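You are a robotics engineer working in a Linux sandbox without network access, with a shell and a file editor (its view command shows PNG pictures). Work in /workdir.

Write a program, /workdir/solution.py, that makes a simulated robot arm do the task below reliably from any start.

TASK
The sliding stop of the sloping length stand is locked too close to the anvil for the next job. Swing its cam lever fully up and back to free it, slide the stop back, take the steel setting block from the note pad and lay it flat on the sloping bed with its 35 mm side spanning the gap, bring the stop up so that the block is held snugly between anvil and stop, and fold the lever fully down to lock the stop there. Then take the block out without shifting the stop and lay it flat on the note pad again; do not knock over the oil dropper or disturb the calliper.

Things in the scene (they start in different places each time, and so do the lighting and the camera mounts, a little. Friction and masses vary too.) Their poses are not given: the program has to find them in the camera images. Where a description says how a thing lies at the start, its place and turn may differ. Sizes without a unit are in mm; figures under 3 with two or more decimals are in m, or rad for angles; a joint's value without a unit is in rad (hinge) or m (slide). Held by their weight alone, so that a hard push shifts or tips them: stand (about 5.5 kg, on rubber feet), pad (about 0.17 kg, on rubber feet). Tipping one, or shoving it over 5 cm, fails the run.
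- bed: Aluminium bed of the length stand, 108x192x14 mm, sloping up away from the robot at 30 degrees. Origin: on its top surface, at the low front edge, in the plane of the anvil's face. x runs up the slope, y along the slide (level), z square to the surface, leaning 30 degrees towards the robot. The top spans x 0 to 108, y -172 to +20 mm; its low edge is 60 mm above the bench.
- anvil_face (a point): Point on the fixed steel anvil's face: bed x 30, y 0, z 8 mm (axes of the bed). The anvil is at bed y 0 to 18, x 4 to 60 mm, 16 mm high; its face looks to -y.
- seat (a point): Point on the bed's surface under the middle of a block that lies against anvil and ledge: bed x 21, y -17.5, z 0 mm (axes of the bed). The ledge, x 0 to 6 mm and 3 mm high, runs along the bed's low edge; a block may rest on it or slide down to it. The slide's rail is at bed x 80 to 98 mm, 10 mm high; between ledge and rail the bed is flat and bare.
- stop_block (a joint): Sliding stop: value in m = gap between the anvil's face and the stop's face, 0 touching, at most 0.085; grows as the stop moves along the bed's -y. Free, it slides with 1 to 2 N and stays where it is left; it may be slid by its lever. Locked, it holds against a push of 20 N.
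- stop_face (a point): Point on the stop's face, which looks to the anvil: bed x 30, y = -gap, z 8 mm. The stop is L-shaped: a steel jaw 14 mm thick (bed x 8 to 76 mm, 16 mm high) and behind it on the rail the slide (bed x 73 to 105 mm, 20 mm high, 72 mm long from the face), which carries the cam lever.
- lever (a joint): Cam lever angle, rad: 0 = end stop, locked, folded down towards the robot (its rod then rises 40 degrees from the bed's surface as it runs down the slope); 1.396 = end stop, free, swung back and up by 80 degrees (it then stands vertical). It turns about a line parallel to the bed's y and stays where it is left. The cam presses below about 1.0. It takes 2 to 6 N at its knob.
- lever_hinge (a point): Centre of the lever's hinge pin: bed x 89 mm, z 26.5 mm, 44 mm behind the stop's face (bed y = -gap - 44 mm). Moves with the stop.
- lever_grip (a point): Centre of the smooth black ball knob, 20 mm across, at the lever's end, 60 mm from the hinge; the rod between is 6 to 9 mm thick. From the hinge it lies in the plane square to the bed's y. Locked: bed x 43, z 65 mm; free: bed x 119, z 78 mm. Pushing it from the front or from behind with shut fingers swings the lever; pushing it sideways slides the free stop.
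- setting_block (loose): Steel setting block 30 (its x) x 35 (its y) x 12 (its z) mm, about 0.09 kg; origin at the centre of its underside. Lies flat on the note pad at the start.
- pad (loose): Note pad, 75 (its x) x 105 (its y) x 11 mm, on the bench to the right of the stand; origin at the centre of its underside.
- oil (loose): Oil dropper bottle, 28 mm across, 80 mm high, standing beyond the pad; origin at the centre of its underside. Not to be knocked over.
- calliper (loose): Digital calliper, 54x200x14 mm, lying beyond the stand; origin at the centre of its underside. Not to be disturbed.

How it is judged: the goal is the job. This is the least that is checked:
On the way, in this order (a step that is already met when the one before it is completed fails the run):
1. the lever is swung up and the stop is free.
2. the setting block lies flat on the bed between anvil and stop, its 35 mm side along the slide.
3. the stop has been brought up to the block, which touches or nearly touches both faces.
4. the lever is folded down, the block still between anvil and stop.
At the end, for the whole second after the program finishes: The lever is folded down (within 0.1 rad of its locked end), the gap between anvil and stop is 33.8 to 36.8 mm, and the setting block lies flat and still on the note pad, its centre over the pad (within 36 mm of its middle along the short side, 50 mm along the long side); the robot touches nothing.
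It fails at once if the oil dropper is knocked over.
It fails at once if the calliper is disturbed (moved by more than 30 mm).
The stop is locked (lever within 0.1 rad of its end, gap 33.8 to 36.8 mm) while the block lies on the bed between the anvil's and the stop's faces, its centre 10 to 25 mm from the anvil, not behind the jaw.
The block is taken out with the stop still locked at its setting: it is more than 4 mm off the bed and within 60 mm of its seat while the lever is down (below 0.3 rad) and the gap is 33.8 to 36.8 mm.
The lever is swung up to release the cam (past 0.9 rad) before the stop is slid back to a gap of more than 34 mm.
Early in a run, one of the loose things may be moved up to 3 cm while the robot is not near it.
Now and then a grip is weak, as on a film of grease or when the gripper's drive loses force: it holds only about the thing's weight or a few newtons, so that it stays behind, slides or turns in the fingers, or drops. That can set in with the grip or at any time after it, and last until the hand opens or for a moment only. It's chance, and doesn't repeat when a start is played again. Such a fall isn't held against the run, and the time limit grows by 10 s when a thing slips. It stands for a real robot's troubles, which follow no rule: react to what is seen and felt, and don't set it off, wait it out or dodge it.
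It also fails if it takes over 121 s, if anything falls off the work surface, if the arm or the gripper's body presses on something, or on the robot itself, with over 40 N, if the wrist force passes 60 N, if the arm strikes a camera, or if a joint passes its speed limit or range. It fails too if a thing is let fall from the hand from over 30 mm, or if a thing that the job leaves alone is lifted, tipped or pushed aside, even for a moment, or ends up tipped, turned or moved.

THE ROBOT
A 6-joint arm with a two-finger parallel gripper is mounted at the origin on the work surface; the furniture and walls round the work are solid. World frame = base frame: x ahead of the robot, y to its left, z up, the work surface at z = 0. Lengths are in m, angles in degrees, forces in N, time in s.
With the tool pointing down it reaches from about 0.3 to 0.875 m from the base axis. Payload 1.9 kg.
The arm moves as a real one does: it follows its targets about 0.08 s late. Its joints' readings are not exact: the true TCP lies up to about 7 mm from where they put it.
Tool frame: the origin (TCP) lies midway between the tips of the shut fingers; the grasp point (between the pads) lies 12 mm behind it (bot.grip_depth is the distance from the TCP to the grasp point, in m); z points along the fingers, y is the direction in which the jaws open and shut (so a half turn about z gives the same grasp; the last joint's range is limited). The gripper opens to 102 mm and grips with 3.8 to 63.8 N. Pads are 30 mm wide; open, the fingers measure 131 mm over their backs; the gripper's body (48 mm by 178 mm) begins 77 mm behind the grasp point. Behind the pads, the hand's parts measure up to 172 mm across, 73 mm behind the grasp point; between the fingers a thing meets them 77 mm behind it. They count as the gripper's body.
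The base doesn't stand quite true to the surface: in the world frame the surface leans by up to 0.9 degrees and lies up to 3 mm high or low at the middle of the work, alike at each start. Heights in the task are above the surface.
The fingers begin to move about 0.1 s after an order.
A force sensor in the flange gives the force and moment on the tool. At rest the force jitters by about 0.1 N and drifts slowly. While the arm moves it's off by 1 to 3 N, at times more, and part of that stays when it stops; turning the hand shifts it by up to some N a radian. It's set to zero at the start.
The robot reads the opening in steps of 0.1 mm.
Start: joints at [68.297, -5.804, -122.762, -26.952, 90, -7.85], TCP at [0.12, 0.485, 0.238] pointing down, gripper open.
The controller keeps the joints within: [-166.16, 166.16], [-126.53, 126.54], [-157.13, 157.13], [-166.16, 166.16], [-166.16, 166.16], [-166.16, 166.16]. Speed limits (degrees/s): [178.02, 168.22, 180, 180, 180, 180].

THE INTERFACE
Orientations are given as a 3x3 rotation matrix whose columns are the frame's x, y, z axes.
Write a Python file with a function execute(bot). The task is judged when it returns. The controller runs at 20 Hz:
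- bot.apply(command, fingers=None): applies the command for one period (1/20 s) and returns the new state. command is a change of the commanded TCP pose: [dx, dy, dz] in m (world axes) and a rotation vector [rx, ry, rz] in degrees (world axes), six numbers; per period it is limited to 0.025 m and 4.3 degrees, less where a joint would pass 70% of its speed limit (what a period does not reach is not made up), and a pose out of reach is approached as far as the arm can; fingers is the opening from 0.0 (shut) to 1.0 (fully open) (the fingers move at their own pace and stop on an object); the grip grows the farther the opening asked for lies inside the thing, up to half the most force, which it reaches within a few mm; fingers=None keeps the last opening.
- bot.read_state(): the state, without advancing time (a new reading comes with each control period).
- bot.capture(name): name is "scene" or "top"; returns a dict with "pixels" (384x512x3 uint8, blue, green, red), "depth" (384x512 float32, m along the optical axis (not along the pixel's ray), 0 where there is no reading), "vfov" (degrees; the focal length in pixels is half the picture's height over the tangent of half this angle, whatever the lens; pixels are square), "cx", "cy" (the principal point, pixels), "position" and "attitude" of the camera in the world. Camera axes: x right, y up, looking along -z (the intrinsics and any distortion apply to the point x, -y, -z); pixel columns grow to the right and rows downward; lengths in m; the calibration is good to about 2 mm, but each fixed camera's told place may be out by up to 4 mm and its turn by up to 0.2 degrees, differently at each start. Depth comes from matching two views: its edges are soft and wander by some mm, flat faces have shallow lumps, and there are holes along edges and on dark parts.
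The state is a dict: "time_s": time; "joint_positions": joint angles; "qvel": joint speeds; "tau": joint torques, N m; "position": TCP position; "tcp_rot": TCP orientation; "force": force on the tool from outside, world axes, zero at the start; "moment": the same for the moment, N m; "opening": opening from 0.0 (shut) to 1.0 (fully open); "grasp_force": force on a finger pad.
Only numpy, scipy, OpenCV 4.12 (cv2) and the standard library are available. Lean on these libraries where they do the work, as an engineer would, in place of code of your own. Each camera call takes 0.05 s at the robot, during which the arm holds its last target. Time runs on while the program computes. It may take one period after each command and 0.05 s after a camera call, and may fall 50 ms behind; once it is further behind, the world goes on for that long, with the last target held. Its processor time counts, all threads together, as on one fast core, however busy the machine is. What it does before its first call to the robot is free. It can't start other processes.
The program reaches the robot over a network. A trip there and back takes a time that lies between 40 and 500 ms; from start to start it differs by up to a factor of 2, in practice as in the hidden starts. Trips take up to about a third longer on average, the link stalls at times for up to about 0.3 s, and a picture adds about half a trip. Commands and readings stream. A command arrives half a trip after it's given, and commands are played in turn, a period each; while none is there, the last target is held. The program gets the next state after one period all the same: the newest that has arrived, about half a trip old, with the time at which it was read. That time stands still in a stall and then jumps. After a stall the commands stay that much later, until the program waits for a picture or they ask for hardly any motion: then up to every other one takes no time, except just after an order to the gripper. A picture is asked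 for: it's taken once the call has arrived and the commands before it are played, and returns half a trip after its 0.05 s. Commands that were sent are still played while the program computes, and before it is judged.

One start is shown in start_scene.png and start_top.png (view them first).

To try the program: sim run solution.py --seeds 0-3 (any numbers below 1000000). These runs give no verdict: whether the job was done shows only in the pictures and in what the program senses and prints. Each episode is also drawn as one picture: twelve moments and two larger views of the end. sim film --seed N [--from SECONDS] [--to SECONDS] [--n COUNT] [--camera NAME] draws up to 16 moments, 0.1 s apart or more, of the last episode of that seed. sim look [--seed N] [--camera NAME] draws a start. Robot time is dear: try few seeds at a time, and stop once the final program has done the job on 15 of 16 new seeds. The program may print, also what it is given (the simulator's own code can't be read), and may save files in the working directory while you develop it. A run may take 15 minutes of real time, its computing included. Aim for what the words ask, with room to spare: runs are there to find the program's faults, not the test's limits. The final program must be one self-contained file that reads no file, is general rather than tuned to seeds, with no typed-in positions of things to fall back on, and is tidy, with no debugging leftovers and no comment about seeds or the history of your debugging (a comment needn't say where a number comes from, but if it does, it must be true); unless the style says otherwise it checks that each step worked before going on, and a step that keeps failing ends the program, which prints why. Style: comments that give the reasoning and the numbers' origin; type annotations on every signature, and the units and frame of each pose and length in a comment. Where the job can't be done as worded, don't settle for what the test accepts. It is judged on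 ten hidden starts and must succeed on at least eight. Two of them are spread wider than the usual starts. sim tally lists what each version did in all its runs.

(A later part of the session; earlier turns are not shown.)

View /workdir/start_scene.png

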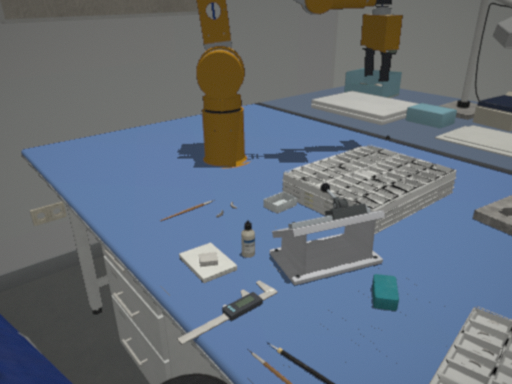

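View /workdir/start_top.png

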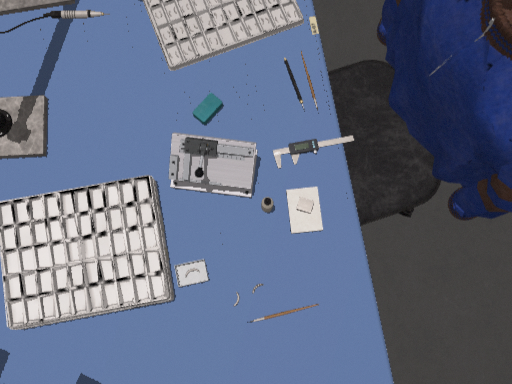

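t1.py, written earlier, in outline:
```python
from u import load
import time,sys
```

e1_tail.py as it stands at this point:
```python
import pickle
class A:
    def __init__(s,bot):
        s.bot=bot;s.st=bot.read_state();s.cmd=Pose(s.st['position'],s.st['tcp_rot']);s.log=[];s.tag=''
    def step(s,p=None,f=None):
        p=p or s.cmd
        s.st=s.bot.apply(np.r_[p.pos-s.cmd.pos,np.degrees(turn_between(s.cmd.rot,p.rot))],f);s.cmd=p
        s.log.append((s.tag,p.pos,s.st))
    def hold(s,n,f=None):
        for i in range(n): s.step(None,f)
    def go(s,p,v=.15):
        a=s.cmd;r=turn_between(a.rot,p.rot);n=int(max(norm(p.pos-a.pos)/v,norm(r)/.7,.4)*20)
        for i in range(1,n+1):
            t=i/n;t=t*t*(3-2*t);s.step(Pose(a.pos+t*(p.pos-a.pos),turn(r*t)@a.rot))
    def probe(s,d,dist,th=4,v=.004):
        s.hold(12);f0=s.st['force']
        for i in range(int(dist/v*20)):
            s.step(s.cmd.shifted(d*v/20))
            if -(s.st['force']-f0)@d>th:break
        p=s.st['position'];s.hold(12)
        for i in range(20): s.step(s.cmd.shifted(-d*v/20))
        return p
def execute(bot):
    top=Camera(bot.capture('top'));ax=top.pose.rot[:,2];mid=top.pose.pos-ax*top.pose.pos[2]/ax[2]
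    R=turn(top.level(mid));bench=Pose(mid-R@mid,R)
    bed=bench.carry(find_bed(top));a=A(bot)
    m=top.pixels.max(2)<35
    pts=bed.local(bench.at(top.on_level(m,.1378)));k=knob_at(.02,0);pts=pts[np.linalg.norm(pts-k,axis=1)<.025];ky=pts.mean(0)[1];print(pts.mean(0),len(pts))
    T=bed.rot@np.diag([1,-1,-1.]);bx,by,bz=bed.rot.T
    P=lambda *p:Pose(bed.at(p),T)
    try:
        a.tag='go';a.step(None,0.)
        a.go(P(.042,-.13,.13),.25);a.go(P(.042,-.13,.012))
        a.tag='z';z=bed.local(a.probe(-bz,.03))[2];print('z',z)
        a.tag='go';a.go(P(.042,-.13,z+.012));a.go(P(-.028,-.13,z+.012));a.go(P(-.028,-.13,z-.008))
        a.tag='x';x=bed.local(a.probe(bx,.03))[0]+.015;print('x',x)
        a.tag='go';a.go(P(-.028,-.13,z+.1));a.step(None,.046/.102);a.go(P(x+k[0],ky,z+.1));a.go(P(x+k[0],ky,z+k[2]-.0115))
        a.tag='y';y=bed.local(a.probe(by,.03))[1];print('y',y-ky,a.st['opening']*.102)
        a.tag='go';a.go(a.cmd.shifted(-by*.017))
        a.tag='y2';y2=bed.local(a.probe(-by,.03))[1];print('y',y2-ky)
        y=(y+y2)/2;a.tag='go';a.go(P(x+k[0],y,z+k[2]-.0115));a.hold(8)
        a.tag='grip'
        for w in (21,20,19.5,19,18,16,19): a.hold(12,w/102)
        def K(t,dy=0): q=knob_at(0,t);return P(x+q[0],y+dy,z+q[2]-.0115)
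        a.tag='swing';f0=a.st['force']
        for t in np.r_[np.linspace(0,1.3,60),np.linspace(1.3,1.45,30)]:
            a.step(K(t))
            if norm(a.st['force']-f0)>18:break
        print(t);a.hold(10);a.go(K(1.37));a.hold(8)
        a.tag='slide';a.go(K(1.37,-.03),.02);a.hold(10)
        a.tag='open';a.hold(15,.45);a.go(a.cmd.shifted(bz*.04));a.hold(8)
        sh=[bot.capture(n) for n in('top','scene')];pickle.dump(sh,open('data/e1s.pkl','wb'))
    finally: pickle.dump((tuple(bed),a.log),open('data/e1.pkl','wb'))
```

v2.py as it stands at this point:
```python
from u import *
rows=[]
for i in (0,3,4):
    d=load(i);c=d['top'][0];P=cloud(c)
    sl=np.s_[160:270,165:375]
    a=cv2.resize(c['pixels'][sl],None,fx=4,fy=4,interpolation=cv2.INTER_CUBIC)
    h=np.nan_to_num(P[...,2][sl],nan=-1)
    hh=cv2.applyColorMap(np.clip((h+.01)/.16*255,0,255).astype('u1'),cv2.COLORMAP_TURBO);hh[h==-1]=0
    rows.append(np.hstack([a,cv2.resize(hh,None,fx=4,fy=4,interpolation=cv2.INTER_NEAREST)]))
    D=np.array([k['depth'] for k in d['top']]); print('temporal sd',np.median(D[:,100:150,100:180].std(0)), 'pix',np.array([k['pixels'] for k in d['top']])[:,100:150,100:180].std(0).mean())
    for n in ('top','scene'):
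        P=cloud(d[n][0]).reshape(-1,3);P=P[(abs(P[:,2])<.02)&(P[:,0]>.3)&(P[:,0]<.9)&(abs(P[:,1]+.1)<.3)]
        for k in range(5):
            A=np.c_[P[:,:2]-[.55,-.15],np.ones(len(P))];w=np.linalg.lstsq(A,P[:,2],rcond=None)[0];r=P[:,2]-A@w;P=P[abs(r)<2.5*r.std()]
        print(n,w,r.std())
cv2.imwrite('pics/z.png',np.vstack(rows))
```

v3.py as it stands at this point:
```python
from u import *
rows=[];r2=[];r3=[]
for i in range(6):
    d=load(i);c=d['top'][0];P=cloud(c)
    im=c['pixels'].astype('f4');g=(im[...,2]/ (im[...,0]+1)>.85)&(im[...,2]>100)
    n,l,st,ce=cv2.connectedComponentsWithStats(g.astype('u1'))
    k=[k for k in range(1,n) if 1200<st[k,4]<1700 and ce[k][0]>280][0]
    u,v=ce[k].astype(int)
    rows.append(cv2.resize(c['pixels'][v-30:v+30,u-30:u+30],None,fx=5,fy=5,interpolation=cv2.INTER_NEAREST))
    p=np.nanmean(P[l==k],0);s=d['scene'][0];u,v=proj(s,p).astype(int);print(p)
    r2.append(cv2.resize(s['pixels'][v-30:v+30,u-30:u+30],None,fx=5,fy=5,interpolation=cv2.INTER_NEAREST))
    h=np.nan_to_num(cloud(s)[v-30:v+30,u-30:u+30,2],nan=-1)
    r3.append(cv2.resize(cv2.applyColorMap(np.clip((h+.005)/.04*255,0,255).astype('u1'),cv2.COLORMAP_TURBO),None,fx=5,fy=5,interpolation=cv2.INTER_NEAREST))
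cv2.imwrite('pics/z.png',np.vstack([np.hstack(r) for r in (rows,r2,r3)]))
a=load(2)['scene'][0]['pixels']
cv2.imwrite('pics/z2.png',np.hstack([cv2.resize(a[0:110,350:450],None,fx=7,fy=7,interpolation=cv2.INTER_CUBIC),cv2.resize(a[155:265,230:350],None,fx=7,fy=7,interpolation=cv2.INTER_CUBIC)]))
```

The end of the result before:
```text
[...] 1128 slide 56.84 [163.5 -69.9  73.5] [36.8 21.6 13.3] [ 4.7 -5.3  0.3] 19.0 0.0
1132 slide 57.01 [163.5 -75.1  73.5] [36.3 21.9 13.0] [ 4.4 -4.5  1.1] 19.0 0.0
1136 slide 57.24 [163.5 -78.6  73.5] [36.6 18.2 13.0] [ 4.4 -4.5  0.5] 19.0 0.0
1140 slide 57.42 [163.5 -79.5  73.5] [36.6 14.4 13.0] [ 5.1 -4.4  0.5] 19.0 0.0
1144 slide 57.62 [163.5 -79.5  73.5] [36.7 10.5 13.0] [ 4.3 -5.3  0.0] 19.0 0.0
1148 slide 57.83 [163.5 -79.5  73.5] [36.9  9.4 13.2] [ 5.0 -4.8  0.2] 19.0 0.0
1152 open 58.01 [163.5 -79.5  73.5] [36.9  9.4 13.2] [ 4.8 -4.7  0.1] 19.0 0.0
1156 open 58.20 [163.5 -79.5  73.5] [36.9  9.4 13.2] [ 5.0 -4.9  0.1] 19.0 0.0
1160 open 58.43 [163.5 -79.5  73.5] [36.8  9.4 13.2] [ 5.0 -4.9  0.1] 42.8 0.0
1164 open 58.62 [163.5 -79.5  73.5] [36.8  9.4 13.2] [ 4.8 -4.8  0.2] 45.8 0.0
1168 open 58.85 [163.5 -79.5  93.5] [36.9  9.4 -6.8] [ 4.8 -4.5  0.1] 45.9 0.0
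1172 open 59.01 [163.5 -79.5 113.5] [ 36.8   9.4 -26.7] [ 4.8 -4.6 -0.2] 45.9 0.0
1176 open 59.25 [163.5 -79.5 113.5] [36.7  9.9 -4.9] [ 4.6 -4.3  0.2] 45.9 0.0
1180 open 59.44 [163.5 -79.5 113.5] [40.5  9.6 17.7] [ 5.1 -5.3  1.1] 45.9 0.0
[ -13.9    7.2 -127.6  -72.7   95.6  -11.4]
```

```bash
cd /workdir; cat > k1.py <<'E'
import pickle,numpy as np
from scipy.spatial.transform import Rotation as Ro
import itertools
(p,R),L=pickle.load(open('data/e1.pkl','rb'))
np.set_printoptions(precision=4,suppress=True,linewidth=200)
Q=np.radians([s['joint_positions'] for _,_,s in L]);P=np.array([s['position'] for _,_,s in L]);T=np.array([s['tcp_rot'] for _,_,s in L])
for i in (0,20,30,35,40,45,50,60,80,210,280,510):print(i,np.degrees(Q[i]).round(1),P[i])
r=lambda a,q:Ro.from_euler(a,q).as_matrix()
best=[]
for s in itertools.product((1,-1),repeat=5):
  for a5,a6 in itertools.permutations('xyz',2):
    Rs=[r('z',Q[:,0])]
    for a,k,j in zip(['y','y','y',a5,a6],s,range(1,6)):Rs.append(Rs[-1]@r(a,k*Q[:,j]))
    E=Rs[-1].transpose(0,2,1)@T;best.append((E.std(0).sum(),s,a5,a6,E[0],Rs))
b=min(best,key=lambda x:x[0]);print(b[:5]);Rs=b[5]
A=np.concatenate(Rs,2).reshape(-1,18);w=np.linalg.lstsq(A,P.ravel(),rcond=1e-6)[0];print(w.reshape(6,3),np.abs(A@w-P.ravel()).max())
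for i in range(203,212):print(L[i][2]['time_s'],(P[i]-p)@R*1e3,L[i][2]['force']@R,L[i][2]['grasp_force'])
E
python3 k1.py
```

View /workdir/pics/film_7_0.png

```text
0 [  68.3   -5.8 -122.8  -26.9   90.    -7.8] [0.1195 0.485  0.2377]
20 [  61.   -16.8 -134.6  -31.1   88.1   -6.2] [0.1603 0.4134 0.2329]
30 [  41.7  -36.8 -151.6  -35.    86.6   -9. ] [0.2353 0.2823 0.2238]
35 [  23.3  -45.6 -157.3  -37.    88.3  -15.2] [0.294  0.1931 0.2278]
40 [   9.1  -43.2 -157.2  -42.    90.9  -19.9] [0.3433 0.128  0.2374]
45 [  -6.   -32.8 -157.2  -55.2   94.7  -23.6] [0.3933 0.0471 0.2357]
50 [ -14.9  -21.5 -155.7  -66.9   97.3  -24.2] [ 0.4253 -0.0104  0.2299]
60 [ -24.6   -4.  -149.8  -81.3  100.4  -22. ] [ 0.4732 -0.0943  0.2231]
80 [ -22.2   30.6 -139.7 -106.7   99.4  -18.9] [ 0.5367 -0.1035  0.1212]
210 [ -21.7   36.  -137.  -109.6   99.1  -18.4] [ 0.5486 -0.1041  0.1011]
280 [ -25.2   42.5 -145.9 -124.4  100.7  -21.6] [ 0.4837 -0.1027  0.0753]
510 [ -13.3   15.3 -138.1  -90.5   95.2  -10.7] [ 0.5574 -0.0387  0.1928]
(np.float64(1.559610711415715e-15), (1, -1, 1, 1, -1), 'z', 'y', array([[ 0., -1., -0.],
       [ 0.,  0., -1.],
       [ 1.,  0.,  0.]]))
[[-0.      0.0171  0.287 ]
 [ 0.      0.0171  0.3561]
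 [-0.      0.0171  0.3591]
 [-0.      0.0171  0.1056]
 [ 0.     -0.12    0.1056]
 [ 0.     -0.12    0.    ]] 1.4432899320127035e-15
10.6 [  72.4212 -118.8995    6.2493] [ 5.2764 -5.006   0.7253] 0.0
10.65 [  72.4391 -118.8997    6.0609] [ 5.2577 -5.1477  0.7001] 0.0
10.7 [  72.3857 -118.8804    5.8349] [ 5.1897 -4.9956  1.3719] 0.4708693847018708
10.725 [  72.475  -118.921     5.8135] [ 3.7961 -4.9539  3.6143] 1.424825596404844
10.775 [  72.5075 -118.9141    5.7335] [ 2.5247 -4.389   6.7577] 2.9345135302719427
10.85 [  72.5645 -118.9179    5.637 ] [ 0.5291 -3.8502 11.2732] 5.168293053866364
10.8917 [  72.6062 -118.9247    5.5987] [-0.2908 -3.7    13.8576] 6.3146455769310705
10.9417 [  72.6264 -118.9335    5.5557] [-1.6865 -3.3598 16.1015] 7.684295258950442
10.9917 [  72.682  -118.9527    5.5075] [-3.0575 -2.7767 18.6952] 9.072745582088828
```

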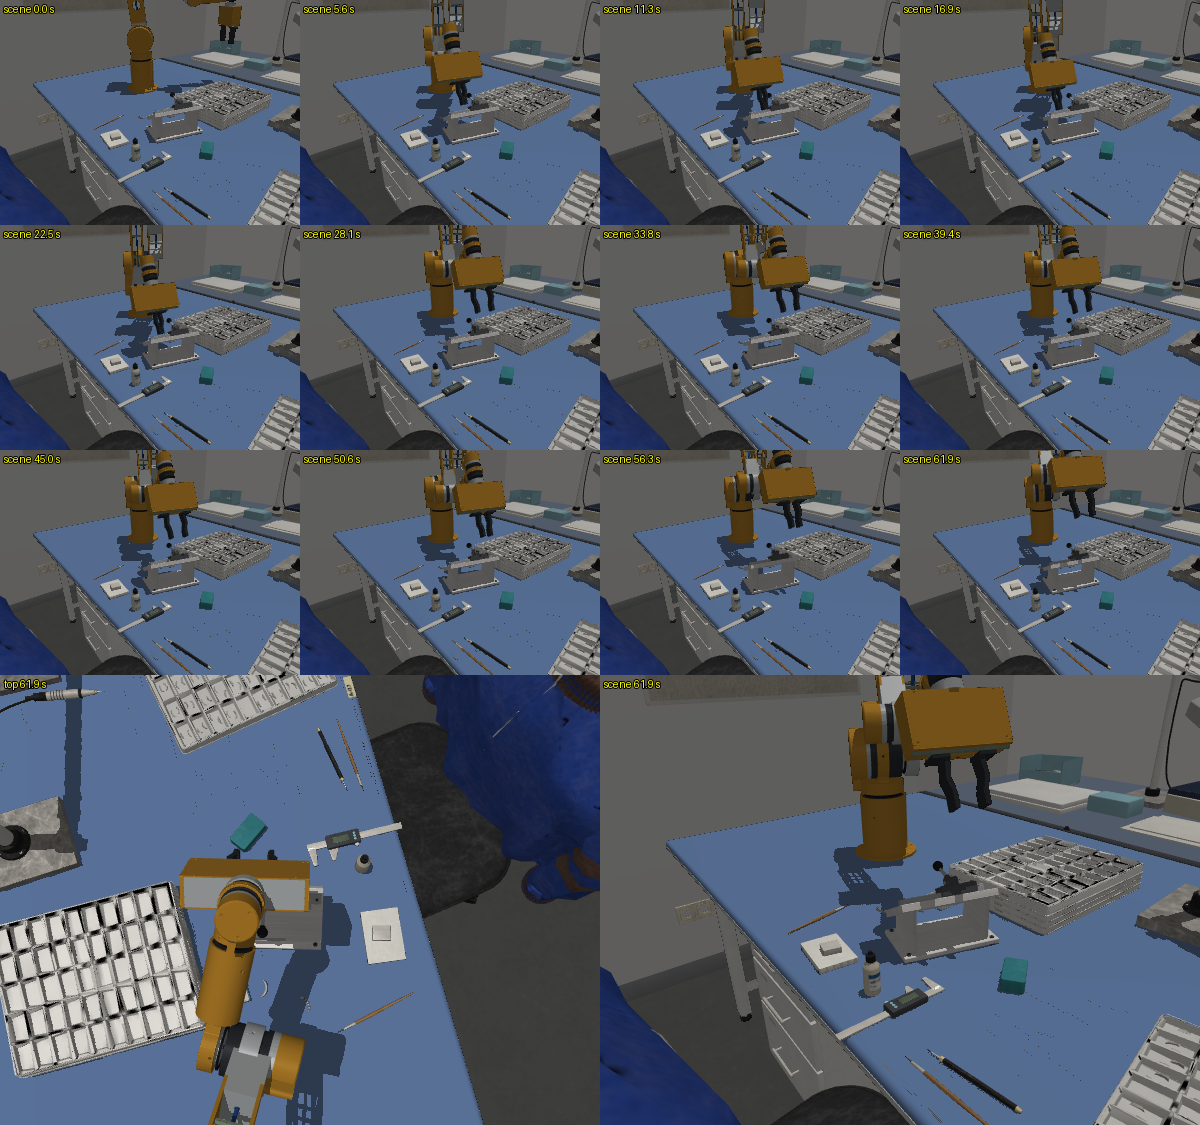

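```bash
cd /workdir; cat > t2.py <<'E'
from t1 import *
import pickle
sh=pickle.load(open('data/e1s.pkl','rb'));_,L=pickle.load(open('data/e1.pkl','rb'));s=L[-1][2];H=Pose(s['position'],s['tcp_rot']);w=s['opening']*.051
it=[((np.array([-.015,w,-.023]),np.array([.015,w+.0145,0])),H),((np.array([-.015,-w-.0145,-.023]),np.array([.015,-w,0])),H)]
cv2.imwrite('pics/z.png',np.hstack([draw(Camera(c),it,H.at([0,0,-.02]),40,10) for c in sh]))
E
python3 t2.py; for s in $(seq 6 29); do sim look --seed $s --camera top; done | awk '{print $2}' > looks.txt
python3 -c "
import cv2,numpy as np
I=[cv2.imread(l.strip())[100:320,130:400] for l in open('looks.txt')]
for k,i in enumerate(I): cv2.putText(i,str(k+6),(5,20),0,.7,(0,255,255),2)
cv2.imwrite('pics/z2.png',np.vstack([np.hstack(I[i:i+6]) for i in range(0,24,6)]))"
```

View /workdir/pics/z.png

View /workdir/pics/z2.png

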